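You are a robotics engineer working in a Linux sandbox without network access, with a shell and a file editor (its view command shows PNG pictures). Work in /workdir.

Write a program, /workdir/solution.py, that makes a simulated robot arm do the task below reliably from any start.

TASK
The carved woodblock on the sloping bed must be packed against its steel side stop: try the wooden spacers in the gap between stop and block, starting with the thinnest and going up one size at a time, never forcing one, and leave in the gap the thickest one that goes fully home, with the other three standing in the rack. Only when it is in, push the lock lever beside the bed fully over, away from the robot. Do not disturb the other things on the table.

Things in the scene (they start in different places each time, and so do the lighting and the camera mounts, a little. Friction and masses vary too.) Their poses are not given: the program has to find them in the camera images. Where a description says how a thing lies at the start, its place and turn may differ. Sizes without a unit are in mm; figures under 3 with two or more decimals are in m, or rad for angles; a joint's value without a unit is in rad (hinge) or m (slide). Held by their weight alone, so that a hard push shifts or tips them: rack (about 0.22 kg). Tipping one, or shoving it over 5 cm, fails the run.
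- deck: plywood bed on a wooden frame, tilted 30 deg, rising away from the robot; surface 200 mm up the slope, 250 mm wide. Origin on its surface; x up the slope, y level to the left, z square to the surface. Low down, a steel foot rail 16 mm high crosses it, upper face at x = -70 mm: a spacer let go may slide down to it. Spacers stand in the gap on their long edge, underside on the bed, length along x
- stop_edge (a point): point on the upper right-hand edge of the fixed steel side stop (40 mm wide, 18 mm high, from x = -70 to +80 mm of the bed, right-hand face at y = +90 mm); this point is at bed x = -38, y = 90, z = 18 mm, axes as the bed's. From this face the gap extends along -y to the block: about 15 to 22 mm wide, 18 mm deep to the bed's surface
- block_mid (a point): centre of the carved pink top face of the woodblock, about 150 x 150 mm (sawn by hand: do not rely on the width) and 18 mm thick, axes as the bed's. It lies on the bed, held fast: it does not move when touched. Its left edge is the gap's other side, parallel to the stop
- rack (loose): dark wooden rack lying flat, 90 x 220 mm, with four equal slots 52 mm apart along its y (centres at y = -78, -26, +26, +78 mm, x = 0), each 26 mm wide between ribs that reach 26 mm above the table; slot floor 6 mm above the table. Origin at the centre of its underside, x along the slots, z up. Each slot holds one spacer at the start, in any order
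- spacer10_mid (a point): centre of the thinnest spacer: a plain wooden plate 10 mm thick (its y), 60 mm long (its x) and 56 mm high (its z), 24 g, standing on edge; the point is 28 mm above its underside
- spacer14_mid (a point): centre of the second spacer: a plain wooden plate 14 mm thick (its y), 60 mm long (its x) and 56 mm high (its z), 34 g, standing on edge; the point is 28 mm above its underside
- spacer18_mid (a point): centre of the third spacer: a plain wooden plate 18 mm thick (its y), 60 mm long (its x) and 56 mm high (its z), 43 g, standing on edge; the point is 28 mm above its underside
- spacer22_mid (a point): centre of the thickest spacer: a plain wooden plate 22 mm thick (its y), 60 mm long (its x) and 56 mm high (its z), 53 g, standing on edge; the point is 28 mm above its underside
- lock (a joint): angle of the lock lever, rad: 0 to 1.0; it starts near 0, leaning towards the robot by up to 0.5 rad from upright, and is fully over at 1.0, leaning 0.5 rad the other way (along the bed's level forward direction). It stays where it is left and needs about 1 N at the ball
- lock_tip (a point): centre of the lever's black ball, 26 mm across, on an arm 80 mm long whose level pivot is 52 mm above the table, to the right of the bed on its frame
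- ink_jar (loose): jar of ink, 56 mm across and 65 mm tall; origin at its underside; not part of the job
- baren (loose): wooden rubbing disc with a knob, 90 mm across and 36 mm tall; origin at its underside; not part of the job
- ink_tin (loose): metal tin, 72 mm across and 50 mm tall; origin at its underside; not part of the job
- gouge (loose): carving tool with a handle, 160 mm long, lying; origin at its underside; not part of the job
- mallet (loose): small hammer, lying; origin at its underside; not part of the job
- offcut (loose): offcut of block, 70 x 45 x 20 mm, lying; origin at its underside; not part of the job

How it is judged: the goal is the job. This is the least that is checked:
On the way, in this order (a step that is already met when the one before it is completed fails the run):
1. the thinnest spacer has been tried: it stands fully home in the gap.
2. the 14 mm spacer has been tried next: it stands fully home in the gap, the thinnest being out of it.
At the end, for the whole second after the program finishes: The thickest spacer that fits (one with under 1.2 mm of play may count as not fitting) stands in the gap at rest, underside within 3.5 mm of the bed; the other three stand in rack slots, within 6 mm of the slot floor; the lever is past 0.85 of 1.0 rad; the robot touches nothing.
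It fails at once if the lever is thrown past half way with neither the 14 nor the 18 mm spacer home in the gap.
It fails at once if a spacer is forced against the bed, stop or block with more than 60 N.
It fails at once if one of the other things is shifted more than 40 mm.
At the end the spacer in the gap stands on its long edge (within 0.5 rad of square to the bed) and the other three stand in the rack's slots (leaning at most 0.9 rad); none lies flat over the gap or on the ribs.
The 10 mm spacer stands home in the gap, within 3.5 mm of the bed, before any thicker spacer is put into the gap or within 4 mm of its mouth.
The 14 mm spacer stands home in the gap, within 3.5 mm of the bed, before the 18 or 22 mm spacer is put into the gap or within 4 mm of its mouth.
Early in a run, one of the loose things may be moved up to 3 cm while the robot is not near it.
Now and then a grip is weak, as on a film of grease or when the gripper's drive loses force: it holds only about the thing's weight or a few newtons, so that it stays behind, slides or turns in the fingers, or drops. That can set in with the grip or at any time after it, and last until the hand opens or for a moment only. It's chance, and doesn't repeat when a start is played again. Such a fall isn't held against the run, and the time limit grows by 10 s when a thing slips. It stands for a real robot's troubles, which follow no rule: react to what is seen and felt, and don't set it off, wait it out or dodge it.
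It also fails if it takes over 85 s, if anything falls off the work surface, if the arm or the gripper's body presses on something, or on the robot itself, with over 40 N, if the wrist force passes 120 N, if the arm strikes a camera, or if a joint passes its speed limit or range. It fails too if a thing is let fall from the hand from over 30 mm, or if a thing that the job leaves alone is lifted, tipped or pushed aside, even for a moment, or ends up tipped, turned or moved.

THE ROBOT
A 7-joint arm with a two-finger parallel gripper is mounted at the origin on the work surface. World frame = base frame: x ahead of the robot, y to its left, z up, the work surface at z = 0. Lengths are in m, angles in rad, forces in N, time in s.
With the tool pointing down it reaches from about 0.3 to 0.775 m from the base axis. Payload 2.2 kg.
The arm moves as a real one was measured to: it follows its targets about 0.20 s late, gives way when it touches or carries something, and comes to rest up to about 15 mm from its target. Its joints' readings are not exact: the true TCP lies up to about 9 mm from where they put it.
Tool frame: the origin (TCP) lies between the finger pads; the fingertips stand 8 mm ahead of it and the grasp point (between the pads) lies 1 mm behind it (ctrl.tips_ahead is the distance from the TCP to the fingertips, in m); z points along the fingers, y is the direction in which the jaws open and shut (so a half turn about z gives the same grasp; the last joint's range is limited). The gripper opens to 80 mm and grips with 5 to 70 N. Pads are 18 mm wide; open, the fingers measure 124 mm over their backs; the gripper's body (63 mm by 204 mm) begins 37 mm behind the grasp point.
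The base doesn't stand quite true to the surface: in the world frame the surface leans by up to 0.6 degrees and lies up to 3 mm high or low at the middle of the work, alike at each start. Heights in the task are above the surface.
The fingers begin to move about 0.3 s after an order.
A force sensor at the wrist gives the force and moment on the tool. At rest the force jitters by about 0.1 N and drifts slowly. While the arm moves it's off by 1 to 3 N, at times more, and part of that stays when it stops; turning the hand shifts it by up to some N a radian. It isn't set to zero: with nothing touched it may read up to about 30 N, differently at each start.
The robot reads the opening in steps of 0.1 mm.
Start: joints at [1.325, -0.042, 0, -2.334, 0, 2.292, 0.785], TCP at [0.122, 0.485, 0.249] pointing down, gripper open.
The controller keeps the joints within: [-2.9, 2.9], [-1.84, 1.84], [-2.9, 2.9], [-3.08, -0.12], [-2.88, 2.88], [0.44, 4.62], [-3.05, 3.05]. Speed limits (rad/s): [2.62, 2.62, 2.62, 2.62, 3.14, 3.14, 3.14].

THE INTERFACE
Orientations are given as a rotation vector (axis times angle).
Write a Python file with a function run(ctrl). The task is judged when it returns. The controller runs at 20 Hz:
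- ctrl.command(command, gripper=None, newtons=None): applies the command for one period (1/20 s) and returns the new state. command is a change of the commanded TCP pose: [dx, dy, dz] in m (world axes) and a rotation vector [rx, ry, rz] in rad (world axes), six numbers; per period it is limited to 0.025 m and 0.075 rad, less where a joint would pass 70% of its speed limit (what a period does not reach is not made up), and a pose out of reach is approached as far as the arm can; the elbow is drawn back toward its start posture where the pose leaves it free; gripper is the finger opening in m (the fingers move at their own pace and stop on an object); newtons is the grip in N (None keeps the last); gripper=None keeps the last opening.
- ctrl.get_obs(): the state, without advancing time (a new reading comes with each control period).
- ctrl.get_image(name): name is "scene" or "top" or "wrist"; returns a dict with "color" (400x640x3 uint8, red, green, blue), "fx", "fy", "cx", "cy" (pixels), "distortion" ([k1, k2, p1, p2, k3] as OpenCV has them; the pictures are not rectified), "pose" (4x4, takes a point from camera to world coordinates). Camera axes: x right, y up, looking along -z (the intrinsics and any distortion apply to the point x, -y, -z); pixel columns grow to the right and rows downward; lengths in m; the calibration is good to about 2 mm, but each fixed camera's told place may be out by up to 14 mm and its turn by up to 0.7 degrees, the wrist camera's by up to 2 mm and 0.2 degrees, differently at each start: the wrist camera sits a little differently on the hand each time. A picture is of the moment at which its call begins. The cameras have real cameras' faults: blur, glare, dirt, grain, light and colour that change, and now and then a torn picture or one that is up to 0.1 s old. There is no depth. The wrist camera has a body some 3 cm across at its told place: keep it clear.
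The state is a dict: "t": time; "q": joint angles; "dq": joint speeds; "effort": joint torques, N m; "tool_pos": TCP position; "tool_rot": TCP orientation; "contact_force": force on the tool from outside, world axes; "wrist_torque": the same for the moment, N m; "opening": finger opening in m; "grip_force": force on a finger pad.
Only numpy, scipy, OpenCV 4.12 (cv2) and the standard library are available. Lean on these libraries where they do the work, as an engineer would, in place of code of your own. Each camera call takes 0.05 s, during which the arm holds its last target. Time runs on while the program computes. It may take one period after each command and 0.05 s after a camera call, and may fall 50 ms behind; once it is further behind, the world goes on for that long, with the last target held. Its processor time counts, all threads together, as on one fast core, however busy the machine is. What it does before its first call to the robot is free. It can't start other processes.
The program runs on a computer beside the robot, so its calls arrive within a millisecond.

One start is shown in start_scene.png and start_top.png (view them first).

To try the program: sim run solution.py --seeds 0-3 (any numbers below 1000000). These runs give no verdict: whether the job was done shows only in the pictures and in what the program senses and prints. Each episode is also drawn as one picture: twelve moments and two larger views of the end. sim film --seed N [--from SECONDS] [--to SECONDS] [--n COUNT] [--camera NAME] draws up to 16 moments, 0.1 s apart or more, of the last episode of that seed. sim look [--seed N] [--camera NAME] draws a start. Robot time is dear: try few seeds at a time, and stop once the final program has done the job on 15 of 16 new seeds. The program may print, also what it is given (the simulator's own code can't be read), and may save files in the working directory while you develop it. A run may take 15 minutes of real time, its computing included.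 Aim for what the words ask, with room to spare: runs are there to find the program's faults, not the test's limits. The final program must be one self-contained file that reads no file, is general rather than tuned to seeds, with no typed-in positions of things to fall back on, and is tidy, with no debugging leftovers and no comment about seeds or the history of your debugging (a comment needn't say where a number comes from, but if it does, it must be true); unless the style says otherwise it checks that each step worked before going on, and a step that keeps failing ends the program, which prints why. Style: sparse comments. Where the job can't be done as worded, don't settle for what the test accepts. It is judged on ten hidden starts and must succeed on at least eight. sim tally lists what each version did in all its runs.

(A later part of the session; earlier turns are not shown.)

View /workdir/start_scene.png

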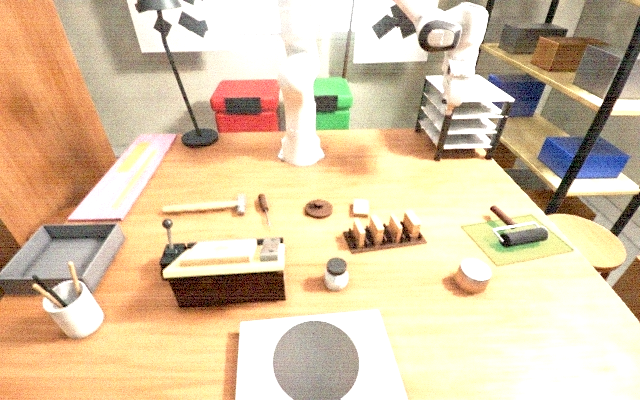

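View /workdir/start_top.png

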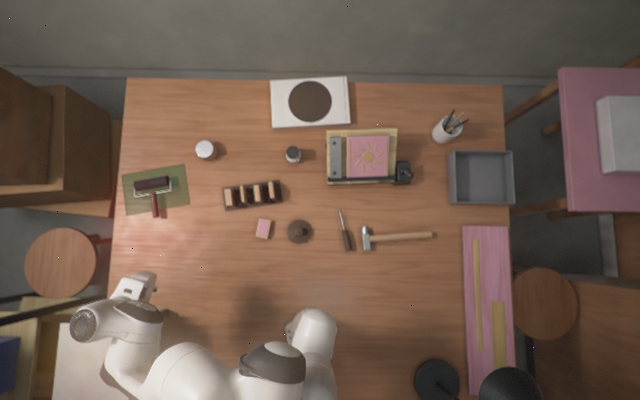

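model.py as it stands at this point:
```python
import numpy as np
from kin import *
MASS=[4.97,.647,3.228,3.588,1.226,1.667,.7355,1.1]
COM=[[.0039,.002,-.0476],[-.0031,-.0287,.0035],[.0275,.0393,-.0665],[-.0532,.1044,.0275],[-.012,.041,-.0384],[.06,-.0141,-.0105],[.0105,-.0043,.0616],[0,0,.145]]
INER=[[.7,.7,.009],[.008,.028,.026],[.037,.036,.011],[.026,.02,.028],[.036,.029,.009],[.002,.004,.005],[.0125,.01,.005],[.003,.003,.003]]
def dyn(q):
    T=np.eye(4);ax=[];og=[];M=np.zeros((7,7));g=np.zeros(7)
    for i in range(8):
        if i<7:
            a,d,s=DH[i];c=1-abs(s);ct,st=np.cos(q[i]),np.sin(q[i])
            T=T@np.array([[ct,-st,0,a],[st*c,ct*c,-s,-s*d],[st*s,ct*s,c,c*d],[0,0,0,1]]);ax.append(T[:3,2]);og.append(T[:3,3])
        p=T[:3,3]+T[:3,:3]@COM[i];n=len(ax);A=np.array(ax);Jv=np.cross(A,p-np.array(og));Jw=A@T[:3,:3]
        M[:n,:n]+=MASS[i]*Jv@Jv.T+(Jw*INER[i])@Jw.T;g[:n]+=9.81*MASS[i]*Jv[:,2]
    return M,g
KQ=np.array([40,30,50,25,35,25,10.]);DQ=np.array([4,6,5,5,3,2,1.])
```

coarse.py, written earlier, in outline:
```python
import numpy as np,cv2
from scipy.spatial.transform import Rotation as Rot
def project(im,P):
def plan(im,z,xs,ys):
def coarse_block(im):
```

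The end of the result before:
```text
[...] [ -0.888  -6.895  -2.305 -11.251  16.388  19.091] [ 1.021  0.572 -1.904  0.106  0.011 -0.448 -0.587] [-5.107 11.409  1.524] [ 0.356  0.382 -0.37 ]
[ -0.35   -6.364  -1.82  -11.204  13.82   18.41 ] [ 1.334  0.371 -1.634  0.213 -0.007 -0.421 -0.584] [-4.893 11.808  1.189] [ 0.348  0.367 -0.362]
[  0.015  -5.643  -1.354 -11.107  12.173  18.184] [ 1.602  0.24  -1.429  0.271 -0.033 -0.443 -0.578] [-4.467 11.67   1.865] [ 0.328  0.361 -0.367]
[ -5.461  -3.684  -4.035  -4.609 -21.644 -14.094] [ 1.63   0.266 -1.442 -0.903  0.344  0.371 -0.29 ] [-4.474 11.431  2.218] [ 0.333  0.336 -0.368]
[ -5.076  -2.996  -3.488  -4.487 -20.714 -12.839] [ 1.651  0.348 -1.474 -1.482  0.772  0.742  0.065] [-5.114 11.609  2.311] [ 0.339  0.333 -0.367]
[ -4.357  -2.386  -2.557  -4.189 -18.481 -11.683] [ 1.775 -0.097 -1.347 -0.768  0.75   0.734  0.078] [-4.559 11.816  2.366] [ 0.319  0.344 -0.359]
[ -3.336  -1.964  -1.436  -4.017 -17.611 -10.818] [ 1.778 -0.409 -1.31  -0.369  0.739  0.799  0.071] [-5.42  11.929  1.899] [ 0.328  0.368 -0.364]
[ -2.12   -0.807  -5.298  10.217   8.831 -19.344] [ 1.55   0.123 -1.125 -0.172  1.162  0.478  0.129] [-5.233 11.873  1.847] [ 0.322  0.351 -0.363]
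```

```bash
cd /workdir; cat > lin.py <<'E'
# batched, locally linear arm model for fitting and controller tuning
from model import *
class Lin:
    def __init__(s,q0,P,q=None):
        s.J=fk(q0)[2];s.Ji=np.linalg.pinv(s.J);B=len(P);J=s.J
        dg=lambda a:a[:,:,None]*np.eye(a.shape[1])
        s.K=dg(P[:,:7])+J.T@dg(np.repeat(P[:,14:16],3,1))@J
        s.D=dg(P[:,7:14])+J.T@dg(np.repeat(P[:,16:18],3,1))@J
        s.F=P[:,18:25];s.dl=P[:,25:26];s.M=dyn(q0)[0]+dg(np.repeat(P[:,26:28],[4,3],1));s.b=P[:,28:35]
        s.h=.01;s.A=s.M+s.h*s.D;s.Ad=np.einsum('bii->bi',s.A)
        s.q=np.zeros((B,7));s.v=s.q.copy();s.u=[s.q.copy()]*3;s.ext=0
    def step(s,x):
        s.u=[x@s.Ji.T]+s.u[:2]
        for k in range(5):
            t=(k+.5)*s.h-s.dl
            u=s.u[2]+(s.u[1]-s.u[2])*np.clip(t/.05+1,0,1)+(s.u[0]-s.u[1])*np.clip(t/.05,0,1)
            rhs=np.einsum('bij,bj->bi',s.M,s.v)+s.h*(np.einsum('bij,bj->bi',s.K,u-s.q)+s.b+s.ext)
            v=s.v.copy()
            for it in range(5):
                for j in range(7):
                    r=rhs[:,j]-(s.A[:,j]*v).sum(1)+s.Ad[:,j]*v[:,j]
                    v[:,j]=np.sign(r)*np.maximum(abs(r)-s.h*s.F[:,j],0)/s.Ad[:,j]
            s.v=v;s.q=s.q+s.h*v
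        return s.q@s.J.T,s.v@s.J.T
P0=np.r_[KQ,DQ,350,11,30,1.5,.8,1.15,.63,.93,1.15,.6,.4,.03,.15,.05,np.zeros(7)]
if __name__=='__main__':
    import pickle
    from scipy.optimize import least_squares
    np.set_printoptions(precision=3,suppress=True,linewidth=200)
    log=[l for l in pickle.load(open('d/id.pkl','rb'))[0] if l[2]['t']>8.6]
    q0=np.mean([l[2]['q'] for l in log],0);p0,R0,_=fk(q0);R0=Rot.from_matrix(R0)
    f=lambda p,r:np.r_[p-p0,(Rot.from_rotvec(r)*R0.inv()).as_rotvec()]
    U=np.array([f(l[0],l[1]) for l in log]);Y=np.array([f(l[2]['tool_pos'],l[2]['tool_rot']) for l in log])
    par=lambda X:np.c_[P0[:28]*np.exp(X[:,:28]),X[:,28:]]
    def res(X):
        m=Lin(q0,par(X));y=np.array([m.step(np.tile(u,(len(X),1)))[0] for u in U]).transpose(1,0,2)
        return np.c_[((y-Y)[:,20:]*[1e3,1e3,1e3,300,300,300]).reshape(len(X),-1),X*3]
    def jac(x):
        r=res(np.vstack([x,x+.01*np.eye(35)]));return (r[1:]-r[0]).T/.01
    s=least_squares(lambda x:res(x[None])[0],np.zeros(35),jac,max_nfev=15)
    P=par(s.x[None])[0];print(P[:7],P[7:14],P[14:18],P[18:25],P[25:28],P[28:],s.fun[:-35].reshape(-1,6).std(0),sep='\n');np.save('d/P.npy',P)
E
time python3 lin.py
cat > tune.py <<'E'
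from lin import *
np.set_printoptions(precision=3,suppress=True,linewidth=200)
P=np.load('d/P.npy');rng=np.random.default_rng(0);n=16
QS=[np.array([0,.13,-.2,-2.6,0,2.9,.6]),np.array([0,.45,-.1,-2.0,0,2.6,.7]),np.array([.5,.6,0,-1.8,-.2,2.05,1.3])]
Ps=np.tile(P,(n,1));Ps[:,:28]*=np.exp(rng.normal(0,.08,(n,28)));Ps[:,18:25]*=np.exp(rng.normal(0,.18,(n,7)));Ps[:,28:]=rng.normal(0,.3,(n,7))*P[18:25]
goal=rng.normal(0,1,(n,6))*[.04,.04,.04,.1,.1,.1];g2=rng.normal(0,1,(n,6))*[.002,.002,.002,.01,.01,.01]
def sm(t):t=np.clip(t,0,1);return t**3*(10-15*t+6*t*t)
dn=np.array([.5,0,-.87,0,0,0])
ref=lambda t:goal*sm(t/.9)+g2*sm((t-1.5)/.2)+dn*.03*sm((t-2.2)/1.)
def sim(G,full=False):
    B=len(G);g=np.repeat(G,n,0);kp,kd,ki,fc,eps,lead,acc,tv,cl,dith=[g[:,i:i+1] for i in range(10)];out=[]
    r=lambda t:np.tile(ref(t),(B,1))
    for q0 in QS:
        m=Lin(q0,np.tile(Ps,(B,1)));nom=Lin(q0,P[None]);C=m.J@np.linalg.inv(nom.K[0])*P[18:25]
        x=np.zeros((B*n,6));v=x.copy();I=x.copy();E=[]
        for k in range(-3,72):
            t=k*.05;e=r(t)-x;E.append(e)
            vr=(r(t+.15)-r(t+.05))/.1;ar=(r(t+.15)-2*r(t+.1)+r(t+.05))/.0025;ev=(r(t+.05)-r(t-.05))/.1-v
            lim=cl*[1,1,1,3,3,3];I=I+ki*.05*np.clip(e,-lim,lim)
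            s=np.tanh((e+tv*vr)@m.Ji.T/eps)
            x,v=m.step(r(t+.1)+lead*vr+acc*ar+kp*e+kd*ev+I+(fc*s+0*dith*(-1)**k)@C.T)
        out.append(np.array(E)[3:].reshape(72,B,n,6))
    E=np.concatenate(out,2)*[1e3,1e3,1e3,200,200,200]
    if full:return E
    w=np.ones(72);w[:18]=.03;w[18:21]=.3;w[30:37]=.1
    return np.sqrt(((E**2).sum(-1).mean(-1)*w[:,None]).mean(0))
mu=np.log([1,.05,3,.7,.002,.12,.008,.1,.002,.3]);sd=np.ones(10)*.5
for it in range(12):
    X=mu+sd*rng.normal(size=(40,10));c=sim(np.exp(X));b=X[np.argsort(c)[:8]];mu=b.mean(0);sd=.6*sd+.4*b.std(0)
    print(c.min().round(3),np.exp(mu)*[1,1,1,1,1e3,1,1,1,1e3,1])
E=sim(np.exp(mu)[None],True);print(np.sqrt((E**2).mean((1,2)))[::3])
E
time OMP_NUM_THREADS=1 python3 tune.py
```

```text
[53.035 30.773 35.76  32.9   24.45  27.755 10.396]
[7.274 5.976 7.511 4.106 2.999 2.867 1.151]
[320.289  14.965  31.778   2.097]
[0.558 1.115 0.597 0.986 0.792 0.702 0.432]
[0.066 0.139 0.05 ]
[ 0.112  0.806  0.05  -0.245 -0.035 -0.202 -0.031]
[0.344 0.525 0.336 0.339 0.32  0.417]
1.562 [0.954 0.059 2.429 0.696 2.468 0.115 0.007 0.092 1.284 0.27 ]
1.33 [1.179 0.055 2.158 0.693 2.625 0.122 0.01  0.108 1.296 0.226]
1.333 [1.04  0.067 1.649 0.809 2.359 0.142 0.01  0.11  1.345 0.215]
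1.281 [0.883 0.061 1.719 0.861 2.238 0.14  0.013 0.091 1.234 0.224]
1.233 [0.866 0.063 1.618 0.876 2.279 0.145 0.013 0.104 1.277 0.199]
1.201 [0.781 0.064 1.699 0.898 1.938 0.154 0.015 0.135 1.373 0.251]
1.12 [0.836 0.075 1.751 0.94  1.798 0.155 0.014 0.191 1.558 0.244]
1.071 [0.769 0.082 1.735 0.908 1.697 0.15  0.017 0.208 1.731 0.304]
1.054 [0.774 0.08  1.682 0.921 1.494 0.145 0.016 0.302 1.852 0.273]
1.036 [0.774 0.08  1.816 0.903 1.411 0.148 0.016 0.474 1.889 0.27 ]
1.008 [0.787 0.083 1.69  0.901 1.409 0.152 0.016 0.701 1.596 0.292]
0.987 [0.831 0.091 1.664 0.881 1.309 0.15  0.016 0.847 1.559 0.259]
[[0.006 0.006 0.002 0.008 0.004 0.012]
 [1.06  0.684 0.61  0.665 0.966 0.674]
 [1.946 1.25  1.661 0.943 1.248 0.875]
 [1.722 1.847 1.815 0.601 0.994 0.687]
 [1.171 1.611 1.455 0.736 0.567 0.646]
 [0.931 1.066 1.523 1.123 1.007 0.923]
 [0.804 0.667 1.439 0.729 0.764 0.675]
 [0.526 0.585 0.679 0.299 0.352 0.35 ]
 [0.472 0.293 0.704 0.28  0.324 0.345]
 [0.428 0.367 0.562 0.238 0.273 0.292]
 [0.41  0.323 0.517 0.218 0.236 0.273]
 [1.002 0.811 0.795 0.674 0.886 0.991]
 [0.65  0.908 0.863 0.395 0.511 0.599]
 [0.652 0.59  0.609 0.295 0.387 0.545]
 [0.432 0.522 0.542 0.254 0.314 0.477]
 [0.388 0.451 0.507 0.248 0.296 0.397]
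 [0.416 0.403 0.789 0.299 0.372 0.487]
 [0.815 0.459 1.562 0.343 0.341 0.413]
 [0.664 0.407 1.223 0.345 0.289 0.424]
 [0.683 0.356 0.619 0.337 0.327 0.384]
 [0.663 0.299 0.623 0.332 0.434 0.409]
 [0.517 0.243 0.448 0.289 0.391 0.373]
 [0.371 0.197 0.395 0.233 0.257 0.339]
 [0.375 0.188 0.496 0.217 0.253 0.329]]

real	0m12.302s
user	0m15.494s
sys	0m0.112s

real	0m24.613s
user	0m24.484s
sys	0m0.124s
```

```bash
cd /workdir; python3 -c "
import pickle,cv2,numpy as np
L=lambda f:[i['color'][...,::-1] for i,o in pickle.load(open(f,'rb'))[1]]
a,b,c=L('d/ex_0.2808.pkl'),L('d/ex_0.2991.pkl'),L('d/id.pkl')
z=lambda im,u,v:cv2.resize(im[v:v+110,u:u+160],None,fx=4,fy=4,interpolation=cv2.INTER_CUBIC)
cv2.imwrite('m.png',np.vstack([np.hstack([z(a[3],340,190),z(b[3],220,190)]),np.hstack([z(c[3],290,200),z(b[2],150,0)]),np.hstack([z(a[0],190,10),z(b[0],300,50)])]))
from coarse import *
from scipy.optimize import least_squares
np.set_printoptions(precision=1,suppress=True)
def hit(im,uv,p,R,z):
  return least_squares(lambda x:project(im,p+R.apply([x[0],x[1],z]))-uv,[0,0.]).x*1e3
ims=[i for i,o in pickle.load(open('d/ex_0.2991.pkl','rb'))[1]]
im=ims[2]
P=np.array([[.08,.13,.018],[.08,.09,.018],[-.07,.13,.018],[-.07,.09,.018]]);uv=np.array([[161,10],[220,11],[189,215],[236,216]])
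RR=lambda x:Rot.from_euler('ZY',[x[3],-np.pi/6])
s=least_squares(lambda x:(project(im,x[:3]+RR(x).apply(P))-uv).ravel(),[.55,-.27,.07,-.16]);print(s.x*1e3,s.fun);p,R=s.x[:3],RR(s.x)
for n,u,zz in [('pink',(255,10),.018),('pink',(487,10),.018),('pink',(266,219),.018),('pink',(453,221),.018),('rail',(182,235),.016),('rail',(492,239),.016),('bolt',(186,43),.02),('bolt',(206,197),.02),('sun',(364,126),.018)]:print(n,hit(im,u,p,R,zz))
B=least_squares(lambda x:np.r_[project(ims[2],x)-(601,230),project(ims[5],x)-(326,213)],[.45,-.4,.12]);print(B.x*1e3,B.fun,Rot.from_euler('z',-s.x[3]).apply(B.x-p)*1e3)
ims=[i for i,o in pickle.load(open('d/ex_0.2808.pkl','rb'))[1]];im=ims[0]
P=np.array([[.045,.11,.006],[.045,-.11,.006],[-.045,.11,.006],[-.045,-.11,.006]]);uv=np.array([[195,23],[515,20],[213,156],[491,152]])
RR=lambda x:Rot.from_euler('Z',x[3])
s=least_squares(lambda x:(project(im,x[:3]+RR(x).apply(P))-uv).ravel(),[.4,.3,0,0]);print(s.x*1e3,s.fun);p,R=s.x[:3],RR(s.x)
for u in [(293,39),(299,39),(339,39),(346,39),(260,39),(266,39),(297,146),(336,146)]:print(hit(im,u,p,R,.026))
for u in [(308,47),(332,47),(310,150),(209,46),(248,46),(396,43),(429,43),(498,40),(517,40)]:print('sp',hit(im,u,p,R,.062))
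"
```

View /workdir/m.png

```text
[ 545.2 -267.5   84.2 -177.6] [-0.2  0.2  0.2  0.  -0.8 -0.   0.7 -0.2]
pink [80.9 66.5]
pink [ 81.2 -87.5]
pink [-72.5  66. ]
pink [-71.4 -86.7]
rail [-89.4 138.3]
rail [ -88.  -121.6]
bolt [ 59.9 114.9]
bolt [-53.2 113. ]
sun [  4.6 -10.6]
[ 438.2 -403.1  129.5] [-0.4 -0.5  0.4  0.6] [ -81.4 -152.4   45.4]
[413.2 326.2   6.6 -25.4] [ 0.3  2.  -0.2  1.6 -2.3 -2.3  2.2 -1.8]
[34.6 42.3]
[34.6 38.4]
[34.4 12.5]
[34.3  8. ]
[34.7 63.6]
[34.7 59.8]
[-35.5  41.9]
[-35.8  13.9]
sp [27.9 32.2]
sp [27.8 18.8]
sp [-30.5  32.1]
sp [28.7 87.1]
sp [28.7 65.6]
sp [ 29.5 -16.9]
sp [ 29.3 -35.4]
sp [ 30.2 -73.6]
sp [ 30.  -84.1]
```

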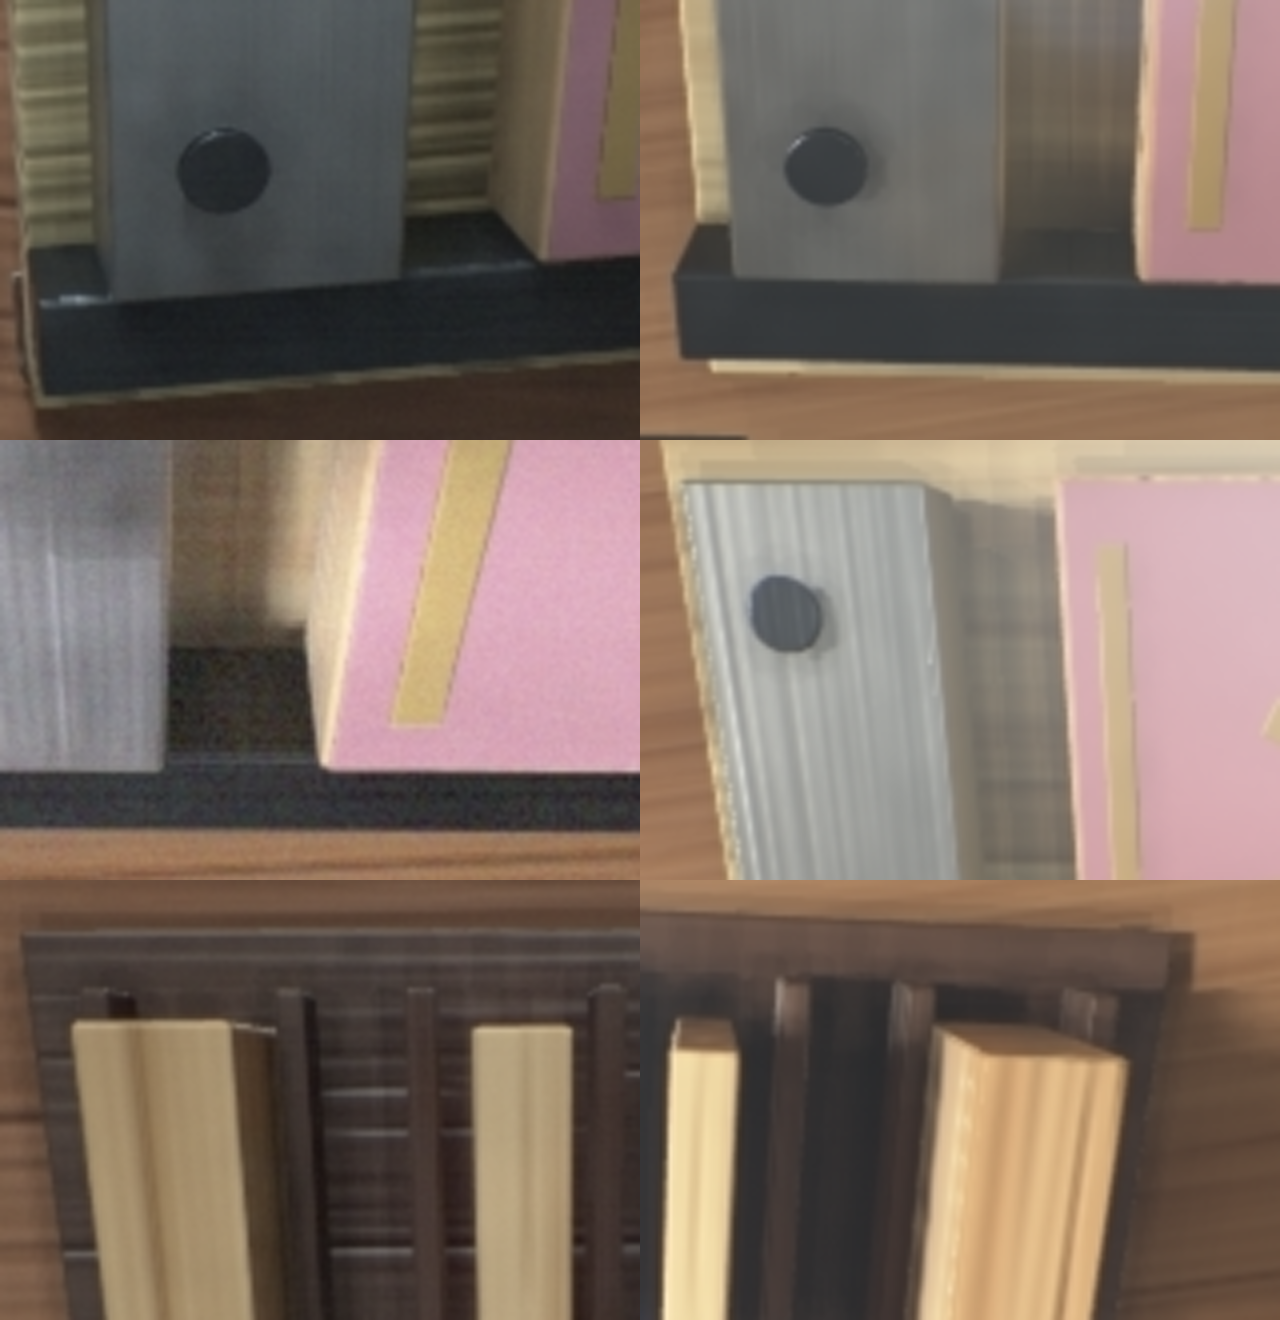

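```bash
cd /workdir; cat > a_vision.py <<'E'
"""Pack the woodblock with the thickest spacer that goes home, then throw the lock lever.

Poses are 4x4 matrices. A spacer's frame has its origin in the middle of its underside.
"""
from itertools import product

import cv2
import numpy as np
from scipy.ndimage import gaussian_filter1d, maximum_filter1d
from scipy.optimize import linear_sum_assignment
from scipy.spatial.transform import Rotation

cv2.setNumThreads(1)
inv, norm = np.linalg.inv, np.linalg.norm


class Failure(Exception):
    """A step cannot be completed."""


def pose(x=0.0, y=0.0, z=0.0, rx=0.0, ry=0.0, rz=0.0):
    matrix = np.eye(4)
    matrix[:3, :3] = cv2.Rodrigues(np.array([rx, ry, rz], float))[0]
    matrix[:3, 3] = x, y, z
    return matrix


def apply(matrix, points):
    return np.asarray(points) @ matrix[:3, :3].T + matrix[:3, 3]


def difference(a, b):
    """Shift and rotation vector that take pose b to pose a."""
    return np.r_[a[:3, 3] - b[:3, 3], Rotation.from_matrix(a[:3, :3] @ b[:3, :3].T).as_rotvec()]


def heading(matrix):
    return np.arctan2(-matrix[0, 1], matrix[1, 1])


def span(reach, step):
    count = round(reach / step)
    return np.arange(-count, count + 1) * step


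SIZES = (0.010, 0.014, 0.018, 0.022)
LENGTH, HEIGHT = 0.060, 0.056
SLOTS = (-0.078, -0.026, 0.026, 0.078)
SLOT_FLOOR, RIB_TOP = 0.006, 0.026
SLOPE = np.radians(30)
STOP_FACE, RAIL_FACE, GAP_DEPTH = 0.090, -0.070, 0.018
PINK_INSET = 0.0006
BALL_RADIUS, LEVER_ARM, PIVOT_HEIGHT, LEVER_LEAN = 0.013, 0.080, 0.052, 0.5

# ---------------------------------------------------------------- edge models

# Colour step (R, G, B) expected on crossing an edge inwards; ANY accepts every step.
ANY = (0.0, 0.0, 0.0)
WOOD = (0.7, 0.8, -0.1)
DARK = (-0.9, -0.6, -0.1)
PINK = (0.7, -1.9, 1.3)
STEEL = (-1.1, 0.0, 1.7)


def edge(start, end, inside, hue):
    return np.array([[start, end, inside, hue]], float)


def placed(matrix, edges):
    return np.concatenate([apply(matrix, edges[:, :3]), edges[:, 3:]], axis=1)


def spacer_box(matrix, size):
    return matrix @ pose(z=HEIGHT / 2), np.array([LENGTH, size, HEIGHT]) / 2


def spacer_edges(matrix, size, eye, hue):
    """Edges of a spacer that face the eye, in the spacer's frame."""
    centre, half = spacer_box(matrix, size)
    eye = apply(inv(centre), eye)
    axes, edges = np.diag(half), []
    for k, si, sj in product(range(3), (-1, 1), (-1, 1)):
        i, j = (k + 1) % 3, (k + 2) % 3
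        faces = int(si * eye[i] > half[i]) + int(sj * eye[j] > half[j])
        if faces:
            middle = si * axes[i] + sj * axes[j]
            edges.append(edge(middle - axes[k], middle + axes[k], (0, 0, 0), hue if faces == 1 else ANY))
    return placed(pose(z=HEIGHT / 2), np.vstack(edges))


def rack_edges():
    z, middle = SLOT_FLOOR, (0, 0, SLOT_FLOOR)
    edges = [edge((0.045, -0.11, 0), (0.045, 0.11, 0), middle, DARK),
             edge((-0.045, -0.11, z), (-0.045, 0.11, z), middle, DARK)]
    edges += [edge((-0.045, y, z), (0.045, y, z), middle, DARK) for y in (-0.11, 0.11)]
    edges += [edge((-0.035, slot + y, RIB_TOP), (0.035, slot + y, RIB_TOP), middle, ANY)
              for slot in SLOTS for y in (-0.017, -0.013, 0.013, 0.017)]
    return np.vstack(edges)


def bed_edges(gap):
    low, high, z = RAIL_FACE, 0.080, GAP_DEPTH
    right, left, stop = STOP_FACE, STOP_FACE + 0.040, (0, 0.11, z)
    side, block = STOP_FACE - gap - PINK_INSET, (0, 0, z)
    return np.vstack([
        edge((low, right, z), (high, right, z), stop, STEEL),
        edge((low, side, z), (high, side, z), block, PINK),
        edge((low, left, z), (high, left, z), stop, STEEL),
        edge((high, right, z), (high, left, z), stop, ANY),
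        edge((low, right, z), (low, left, z), stop, ANY),
        edge((low + PINK_INSET, -0.07, z), (low + PINK_INSET, 0.06, z), block, PINK),
        edge((high - PINK_INSET, -0.07, z), (high - PINK_INSET, 0.06, z), block, PINK)])


def ball_edges(centre, eye):
    """Outline of the lever's ball, about its centre."""
    across = np.linalg.svd([centre - eye])[2][1:]
    angles = np.linspace(0, 2 * np.pi, 25)
    ring = BALL_RADIUS * np.c_[np.cos(angles), np.sin(angles)] @ across
    return np.vstack([edge(a, b, (0, 0, 0), DARK) for a, b in zip(ring, ring[1:])])


def finger_boxes(tool, opening):
    parts = ((0.008, -0.006, (0.011, 0.008, 0.016)), (0.014, -0.035, (0.013, 0.014, 0.025)))
    return [(tool @ pose(y=side * (opening / 2 + y), z=z), np.array(half))
            for side in (-1, 1) for y, z, half in parts]


# ---------------------------------------------------------------- pictures

class View:
    """One picture, and the means to fit edge models to it."""

    def __init__(self, image):
        self.image = image
        self.eye = image["pose"][:3, 3]
        self.from_world = inv(image["pose"])
        self.colour = image["color"].astype(np.float32)
        self.colour *= 120 / max(float(self.colour[::4, ::4].mean()), 10)
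        self.gradients = None

    def project(self, points):
        image = self.image
        local = apply(self.from_world, points)
        depth = np.maximum(-local[..., 2], 1e-3)
        x, y = local[..., 0] / depth, -local[..., 1] / depth
        r2 = np.minimum(x * x + y * y, 2.0)
        scale = 1 + r2 * (image["distortion"][0] + r2 * image["distortion"][1])
        return np.stack([image["fx"] * x * scale + image["cx"], image["fy"] * y * scale + image["cy"]], -1)

    def read(self, pixels, source=None):
        return cv2.remap(self.colour if source is None else source, pixels.astype(np.float32), None,
                         cv2.INTER_LINEAR, borderMode=cv2.BORDER_REPLICATE)

    def plan(self, xs, ys, z):
        """The picture redrawn on a level plane: rows along x, columns along y."""
        x, y = np.meshgrid(xs, ys, indexing="ij")
        return self.read(self.project(np.stack([x, y, np.full_like(x, z)], -1)))

    def visible(self, points, boxes):
        pixels = self.project(points)
        seen = np.all((pixels > 4) & (pixels < np.array(self.colour.shape[1::-1]) - 5), axis=1)
        for centre, half in boxes:
            to_box = inv(centre)
            eye = apply(to_box, self.eye)
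            rays = apply(to_box, points) - eye + 1e-12
            a, b = (2e-4 - half - eye) / rays, (half - 2e-4 - eye) / rays
            enter, leave = np.minimum(a, b).max(1), np.maximum(a, b).min(1)
            seen &= (enter > leave) | (enter > 1) | (leave < 0)
        return seen

    def sample(self, edges, boxes, spacing):
        """Visible points on the edges: edge index, share of its length, position, inward image normal."""
        counts = np.ceil(norm(edges[:, 1] - edges[:, 0], axis=1) / spacing).astype(int)
        index = np.repeat(np.arange(len(edges)), counts)
        share = np.concatenate([(np.arange(n) + 0.5) / n for n in counts])[:, None]
        start, end, inside = (edges[index, k] for k in range(3))
        points = start + share * (end - start)
        pixels = self.project(points)
        normals = (self.project(points + 0.01 * (end - start)) - pixels)[:, ::-1] * (1, -1)
        normals /= norm(normals, axis=1, keepdims=True) + 1e-12
        inward = self.project(points + 0.01 * (inside - points)) - pixels
        normals[np.sum(normals * inward, axis=1) < 0] *= -1
        seen = self.visible(points, boxes)
        return index[seen], share[seen], points[seen], normals[seen]

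    @staticmethod
    def strength(steps, hues, typical):
        """How well colour steps (point, candidate, RGB) match each point's hue, from 0 to 1."""
        signed = np.maximum(np.einsum("pcr,pr->pc", steps, hues.astype(np.float32)), 0)
        unsigned = 0.7 * np.sqrt(np.einsum("pcr,pcr->pc", steps, steps))
        size = np.where(hues.any(axis=1)[:, None], signed, unsigned)
        return size / (size + typical)

    def search(self, candidates, shifts, boxes=(), spacing=0.008):
        """Best of the (pose, edges, own boxes) candidates over all world shifts: pose and score."""
        if self.gradients is None:
            smooth = cv2.GaussianBlur(self.colour, (0, 0), 2.2)
            self.gradients = [cv2.Sobel(smooth, -1, *order, scale=1 / 8) for order in ((1, 0), (0, 1))]
        best, best_score = candidates[0][0], 0.0
        for matrix, edges, own in candidates:
            edges = placed(matrix, edges)
            index, _, points, normals = self.sample(edges, [*boxes, *own], spacing)
            if len(index) < 8:
                continue
            pixels = self.project(points[:, None] + shifts)
            normals = normals.astype(np.float32)
            steps = sum(self.read(pixels, self.gradients[k]) * normals[:, k, None, None] for k in (0, 1))
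            scores = self.strength(steps, edges[index, 3], 6).sum(0) / (len(index) + 4)
            if scores.max() > best_score:
                best, best_score = pose(*shifts[scores.argmax()]) @ matrix, scores.max()
        return best, best_score

    def fit(self, model, spread, boxes=(), reach=10, spacing=0.004):
        """Parameters (about zero, with this spread) that lay model(parameters) on the picture's edges.

        Also returns the mean strength of the edges found under the model.
        """
        spread = np.asarray(spread, float)
        count = len(spread)
        x, random = np.zeros(count), np.random.default_rng(0)
        for first, width in ((True, reach), (False, 5)):
            edges = model(x * spread)
            index, share, points, normals = self.sample(edges, boxes, spacing)
            if len(index) < 8:
                return x * spread, 0.0
            pixels, rows = self.project(points), np.arange(len(index))
            nudged = np.array([model((x + 0.01 * unit) * spread)[index] for unit in np.eye(count)])
            moved = self.project(nudged[:, :, 0] * (1 - share) + nudged[:, :, 1] * share) - pixels
            jacobian = np.sum(moved * normals, axis=2).T / 0.01
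            offsets = np.arange(-width, width + 1)
            across = pixels[:, None] + offsets[:, None] * normals[:, None]
            along = (normals[:, ::-1] * (1, -1))[:, None]
            profiles = sum(self.read(across + k * along) for k in (-3, -1.5, 0, 1.5, 3)) / 5
            steps = gaussian_filter1d(profiles, 0.8, axis=1, order=1, mode="nearest")
            response = self.strength(steps, edges[index, 3], 12)
            change = np.zeros(count)
            if first:
                for scale, blur in ((1.0, 5), (0.5, 3), (0.25, 3), (0.12, 1), (0.06, 1)):
                    table = gaussian_filter1d(maximum_filter1d(response, blur, axis=1), blur / 3, axis=1)
                    trials = change + scale * np.vstack([np.zeros(count), random.normal(size=(200, count))])
                    columns = np.clip(np.rint(trials @ jacobian.T) + width, 0, 2 * width).astype(int)
                    scores = table[rows, columns].mean(1) - 0.002 * np.sum(trials ** 2, axis=1)
                    change = trials[scores.argmax()]
            for window in (2.0, 2.0, 1.5, 1.5, 1.5, 1.5):
                near = np.exp(-0.5 * ((offsets - (jacobian @ change)[:, None]) / window) ** 2)
                pull = near * response ** 4 + 1e-12
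                found = pull @ offsets / pull.sum(1)
                quality = (near * response).max(1)
                weighted = jacobian.T * quality ** 2
                change = np.linalg.solve(weighted @ jacobian + np.eye(count), weighted @ found - x)
            x = x + change
        return x * spread, float(quality.mean())

    def fit_pose(self, matrix, edges, spread, boxes=(), **options):
        x, quality = self.fit(lambda p: placed(matrix @ pose(*p), edges), spread, boxes, **options)
        return matrix @ pose(*x), quality

    def fit_spacer(self, matrix, size, spread, boxes=(), hue=WOOD, **options):
        edges = spacer_edges(matrix, size, self.eye, hue)
        return self.fit_pose(matrix, edges, spread, boxes, **options)


def grid(matrix, xs=(0,), ys=(0,), zs=(0,)):
    """World shifts on a grid laid out in a frame's axes."""
    return np.array(list(product(xs, ys, zs))) @ matrix[:3, :3].T


# ---------------------------------------------------------------- finding things

CELL = 0.004
PLAN_X, PLAN_Y = np.arange(0.25, 0.85, CELL), np.arange(-0.52, 0.56, CELL)


def rough_bed(view):
    """The bed's pose to a few cm, from the pink block in an overhead picture."""
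    height = 0.10
    plan = np.log(cv2.GaussianBlur(view.plan(PLAN_X, PLAN_Y, height), (0, 0), 1.2) + 4)
    red, green, blue = np.moveaxis(plan - np.median(plan, axis=(0, 1)), 2, 0)
    found = []
    for level in (0.06, 0.10, 0.16):
        mask = ((red + blue - 2 * green > level) & (blue - green > 0.12) & (red > -0.25)).astype(np.uint8)
        mask = cv2.morphologyEx(mask, cv2.MORPH_OPEN, np.ones((3, 3)))
        mask = cv2.morphologyEx(mask, cv2.MORPH_CLOSE, np.ones((3, 3)))
        for outline in cv2.findContours(mask, cv2.RETR_EXTERNAL, cv2.CHAIN_APPROX_SIMPLE)[0]:
            (u, v), (a, b), angle = cv2.minAreaRect(outline)
            misfit = np.abs(np.array([a, b, cv2.contourArea(outline) ** 0.5]) * CELL - 0.145).sum()
            found.append((misfit, PLAN_X[0] + v * CELL, PLAN_Y[0] + u * CELL, 45 - (angle + 45) % 90))
    if not found or min(found)[0] > 0.09:
        return None
    _, x, y, angle = min(found)
    return pose(x, y, height, rz=np.radians(angle)) @ pose(ry=-SLOPE) @ pose(-0.005, 0.004, -GAP_DEPTH)


def rough_rack(view):
    """The rack's pose to a few cm, from its dark and light stripes in an overhead picture."""
    grey = np.log(view.plan(PLAN_X, PLAN_Y, 0.04)[..., :2].mean(-1) + 15)
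    rows, columns = span(0.072, CELL), span(0.132, CELL)
    a, b = np.meshgrid(rows, columns, indexing="ij")
    found = []
    for yaw in span(0.6, 0.05):
        x, y = a * np.cos(yaw) + b * np.sin(yaw), b * np.cos(yaw) - a * np.sin(yaw)
        pattern = -((abs(x) < 0.045) & (abs(y) < 0.11)).astype(np.float32)
        pattern[(abs(x) < 0.03) & (np.abs(y[..., None] - SLOTS).min(-1) < 0.01)] = 0.3
        match = cv2.matchTemplate(grey, cv2.GaussianBlur(pattern, (0, 0), 1), cv2.TM_CCOEFF_NORMED)
        _, score, _, (u, v) = cv2.minMaxLoc(match)
        found.append((score, PLAN_X[v] - rows[0], PLAN_Y[u] - columns[0], yaw))
    score, x, y, yaw = max(found)
    return pose(x, y, rz=yaw) if score > 0.4 else None


def locate_bed(view, bed, gap, boxes, wide):
    """Refined bed pose, gap width and quality of the fit."""
    if wide:
        turned = [pose(*bed[:3, 3], rz=heading(bed) + yaw) @ pose(ry=-SLOPE) @ pose(z=z)
                  for yaw in span(0.16, 0.04) for z in span(0.012, 0.012)]
        bed, _ = view.search([(m, bed_edges(gap), []) for m in turned],
                             grid(bed, span(0.04, 0.004), span(0.036, 0.003)), spacing=0.02)
    near = [0.002, 0.002, 0.002, 0.004, 0.004, 0.008, 0.0004]
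    far = [0.003, 0.003, 0.006, 0.008, 0.008, 0.02, 0.003]
    for spread in (far, far) if wide else (near,):
        about = pose(-0.02, STOP_FACE, GAP_DEPTH)
        start, back = bed @ about, inv(about)
        x, quality = view.fit(lambda p: placed(start @ pose(*p[:6]) @ back, bed_edges(gap + p[6])),
                              spread, boxes, reach=18)
        bed, gap = start @ pose(*x[:6]) @ back, gap + x[6]
    return bed, gap, quality


def locate_rack(view, rack, contents, boxes, reach, turn):
    """Refined pose of the rack with its contents, a list of (pose in the rack, size); and the quality."""
    def model(matrix):
        edges = [placed(m, spacer_edges(matrix @ m, size, view.eye, WOOD)) for m, size in contents]
        return matrix, np.vstack([rack_edges(), *edges]), [spacer_box(matrix @ m, size) for m, size in contents]

    if reach:
        _, edges, own = model(rack)
        edges = edges[edges[:, 3].any(axis=1)]
        turned = [rack @ pose(rz=yaw) for yaw in span(turn, 0.04)]
        candidates = [(t, edges, [spacer_box(t @ m, size) for m, size in contents]) for t in turned]
        rack, _ = view.search(candidates, grid(rack, span(reach, 0.004), span(reach, 0.003)), boxes, 0.016)
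    _, edges, own = model(rack)
    return view.fit_pose(rack, edges, [0.003, 0.002, 0.004, 0.005, 0.005, 0.02], boxes + own,
                         reach=14, spacing=0.007)


def identify_spacers(view, rack, boxes):
    """Rack pose, each size's pose in the rack, and the poorest fit."""
    contents = [(pose(y=y, z=SLOT_FLOOR), 0.016) for y in SLOTS]
    rack, _ = locate_rack(view, rack, contents, boxes, 0.048, 0.12)
    for _ in range(2):
        own = [spacer_box(rack @ m, size) for m, size in contents]
        fits = [[view.fit_spacer(rack @ m, size, [0.003, 0.003, 0.0005, 0, 0, 0.02],
                                 boxes + own[:k] + own[k + 1:], reach=16, spacing=0.005)
                 for size in SIZES] for k, (m, _) in enumerate(contents)]
        _, order = linear_sum_assignment([[-quality for _, quality in row] for row in fits])
        chosen = [(*row[k], SIZES[k]) for row, k in zip(fits, order)]
        own = [spacer_box(m, size) for m, _, size in chosen]
        rack, _ = view.fit_pose(rack, rack_edges(), [0.002, 0.002, 0.003, 0.004, 0.004, 0.01], boxes + own)
        contents = [(standing(inv(rack) @ m), size) for m, _, size in chosen]
    return rack, {size: m for m, size in contents}, min(quality for _, quality, _ in chosen)


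def standing(in_rack):
    return pose(*in_rack[:2, 3], SLOT_FLOOR, rz=heading(in_rack))


def locate_ball(view, frame, reach_x, reach_y, boxes):
    """Centre of the lever's ball near the origin of a level frame, and the quality."""
    centre = frame[:3, 3]
    found, _ = view.search([(pose(*centre), ball_edges(centre, view.eye), [])],
                           grid(frame, span(reach_x, 0.002), span(reach_y, 0.002), span(0.008, 0.008)))
    found, quality = view.fit_pose(found, ball_edges(found[:3, 3], view.eye), [0.002, 0.002, 0.003], boxes)
    return found[:3, 3], quality
E
cat > dbg.py <<'E'
import numpy as np,cv2
from a_vision import *
np.set_printoptions(precision=1,suppress=True,linewidth=200)
def draw(view,edges,boxes=(),img=None,col=(0,255,0)):
    if img is None:img=view.image['color'][...,::-1].copy()
    for u,v in view.project(view.sample(edges,boxes,.002)[2]):img[int(round(v)),int(round(u))]=col
    return img
def sheet(ims,n=2,f='m.png',s=1):
    ims=list(ims)+[ims[0]*0]*(-len(ims)%n)
    cv2.imwrite(f,cv2.resize(np.vstack([np.hstack(ims[i:i+n]) for i in range(0,len(ims),n)]),None,fx=s,fy=s,interpolation=cv2.INTER_AREA))
def v6(m):return np.r_[m[:3,3],Rotation.from_matrix(m[:3,:3]).as_euler('xyz')]*1e3
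E
cat > t1.py <<'E'
from dbg import *
import pickle,time
out=[]
for f in ['ex_0.2808','ex_0.2991','id']:
    _,ims,top,_,_=pickle.load(open(f'd/{f}.pkl','rb'));t=time.process_time()
    v=View(top);bed,rack=rough_bed(v),rough_rack(v);print(f,v6(bed),v6(rack),time.process_time()-t)
    fb=lambda o:finger_boxes(pose(*o['tool_pos'],*o['tool_rot']),o['opening'])
    gap=.0185
    for k in range(4):
        t=time.process_time();v=View(ims[k][0]);b=fb(ims[k][1])
        if k==0:rack,c,q=identify_spacers(v,rack,b);print({s:v6(m)[[0,1,5]] for s,m in c.items()})
        if k==1:rack,q=locate_rack(v,rack,[(m,s) for s,m in c.items()],b,.036,.08)
        if k<2:
            print(' rack',v6(rack),q,time.process_time()-t)
            out.append(draw(v,np.vstack([placed(rack,rack_edges())]+[placed(rack@m,spacer_edges(rack@m,s,v.eye,ANY)) for s,m in c.items()]),b+[spacer_box(rack@m,s) for s,m in c.items()]))
        else:
            bed,gap,q=locate_bed(v,bed,gap,b,k==2);print(' bed',v6(bed),gap,q,time.process_time()-t);out.append(draw(v,placed(bed,bed_edges(gap)),b))
sheet(out[0::4]+out[1::4],2);sheet(out[2::4]+out[3::4],2,'m2.png')
E
OMP_NUM_THREADS=1 python3 t1.py
```

View /workdir/m.png

View /workdir/m2.png

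```text
ex_0.2808 [ 494.5 -231.8   81.9    0.  -523.6   35.7] [394. 344.   0.   0.   0.   0.] 0.05093411800000003
{0.01: array([  5.3, -80.2,  -4.6]), 0.018: array([  4.9, -27.1,   2.9]), 0.014: array([ 2.4, 25.6,  6.5]), 0.022: array([ 3.4, 77.2,  4.7])}
 rack [410.  326.6   5.    8.6 -11.7 -28.3] 0.6116886857151418 0.31003332299999997
 rack [407.3 326.8   4.5   8.9 -22.5 -25.2] 0.4951565609229835 0.055926431000000054
 bed [ 505.5 -256.3   88.8    1.8 -520.7  175.9] 0.019066315325092113 0.5931612107455079 0.09903626600000004
 bed [ 504.5 -253.9   88.4    6.2 -522.6  169.9] 0.019699217091564462 0.5480181519126924 0.00917135800000013
ex_0.2991 [ 554.1 -271.2   81.9    0.  -523.6 -215.4] [ 406.  272.    0.    0.    0. -150.] 0.04471612000000014
{0.022: array([ -3.3, -76.2,  -8.8]), 0.01: array([ -4.1, -24.6,   1.5]), 0.014: array([-2.3, 27.9, -3.4]), 0.018: array([-0.6, 79.1, 12.4])}
 rack [ 408.9  311.8    7.5   -1.7   -8.8 -184.3] 0.35414117844721327 0.31421071199999995
 rack [ 405.6  313.     4.6   -0.6   -7.1 -180.4] 0.3419985543406702 0.05525568199999986
 bed [ 542.  -269.6   90.8   -4.5 -520.3 -166.5] 0.021803546976955964 0.5224389994790939 0.09290895600000004
 bed [ 540.8 -268.4   90.1   -2.9 -520.3 -169.2] 0.021839560788473218 0.4694825297253443 0.00996608199999982
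id [ 624.8 -120.2   81.9    0.  -523.6  -45.4] [598. 192.   0.   0.   0. -50.] 0.04368567199999984
{0.022: array([ -3.6, -78.9, -47.4]), 0.01: array([ -0.5, -27.3, -50. ]), 0.018: array([  1.8,  27.2, -32.7]), 0.014: array([  0.6,  79.3, -19.2])}
 rack [613.8 235.7   7.1 -21.5   6.7 -13.9] 0.3861435432882614 0.32035726
 rack [613.2 237.7   7.4 -14.3  -6.1 -18.8] 0.3713457093960341 0.057751836
 bed [ 628.4 -122.9   92.3  -26.8 -530.   -41.8] 0.017638590872084033 0.628916167984257 0.09951186399999967
 bed [ 627.2 -120.5   94.6  -18.2 -531.8  -47.8] 0.01777670506045644 0.5434568395641863 0.009514808000000041
```

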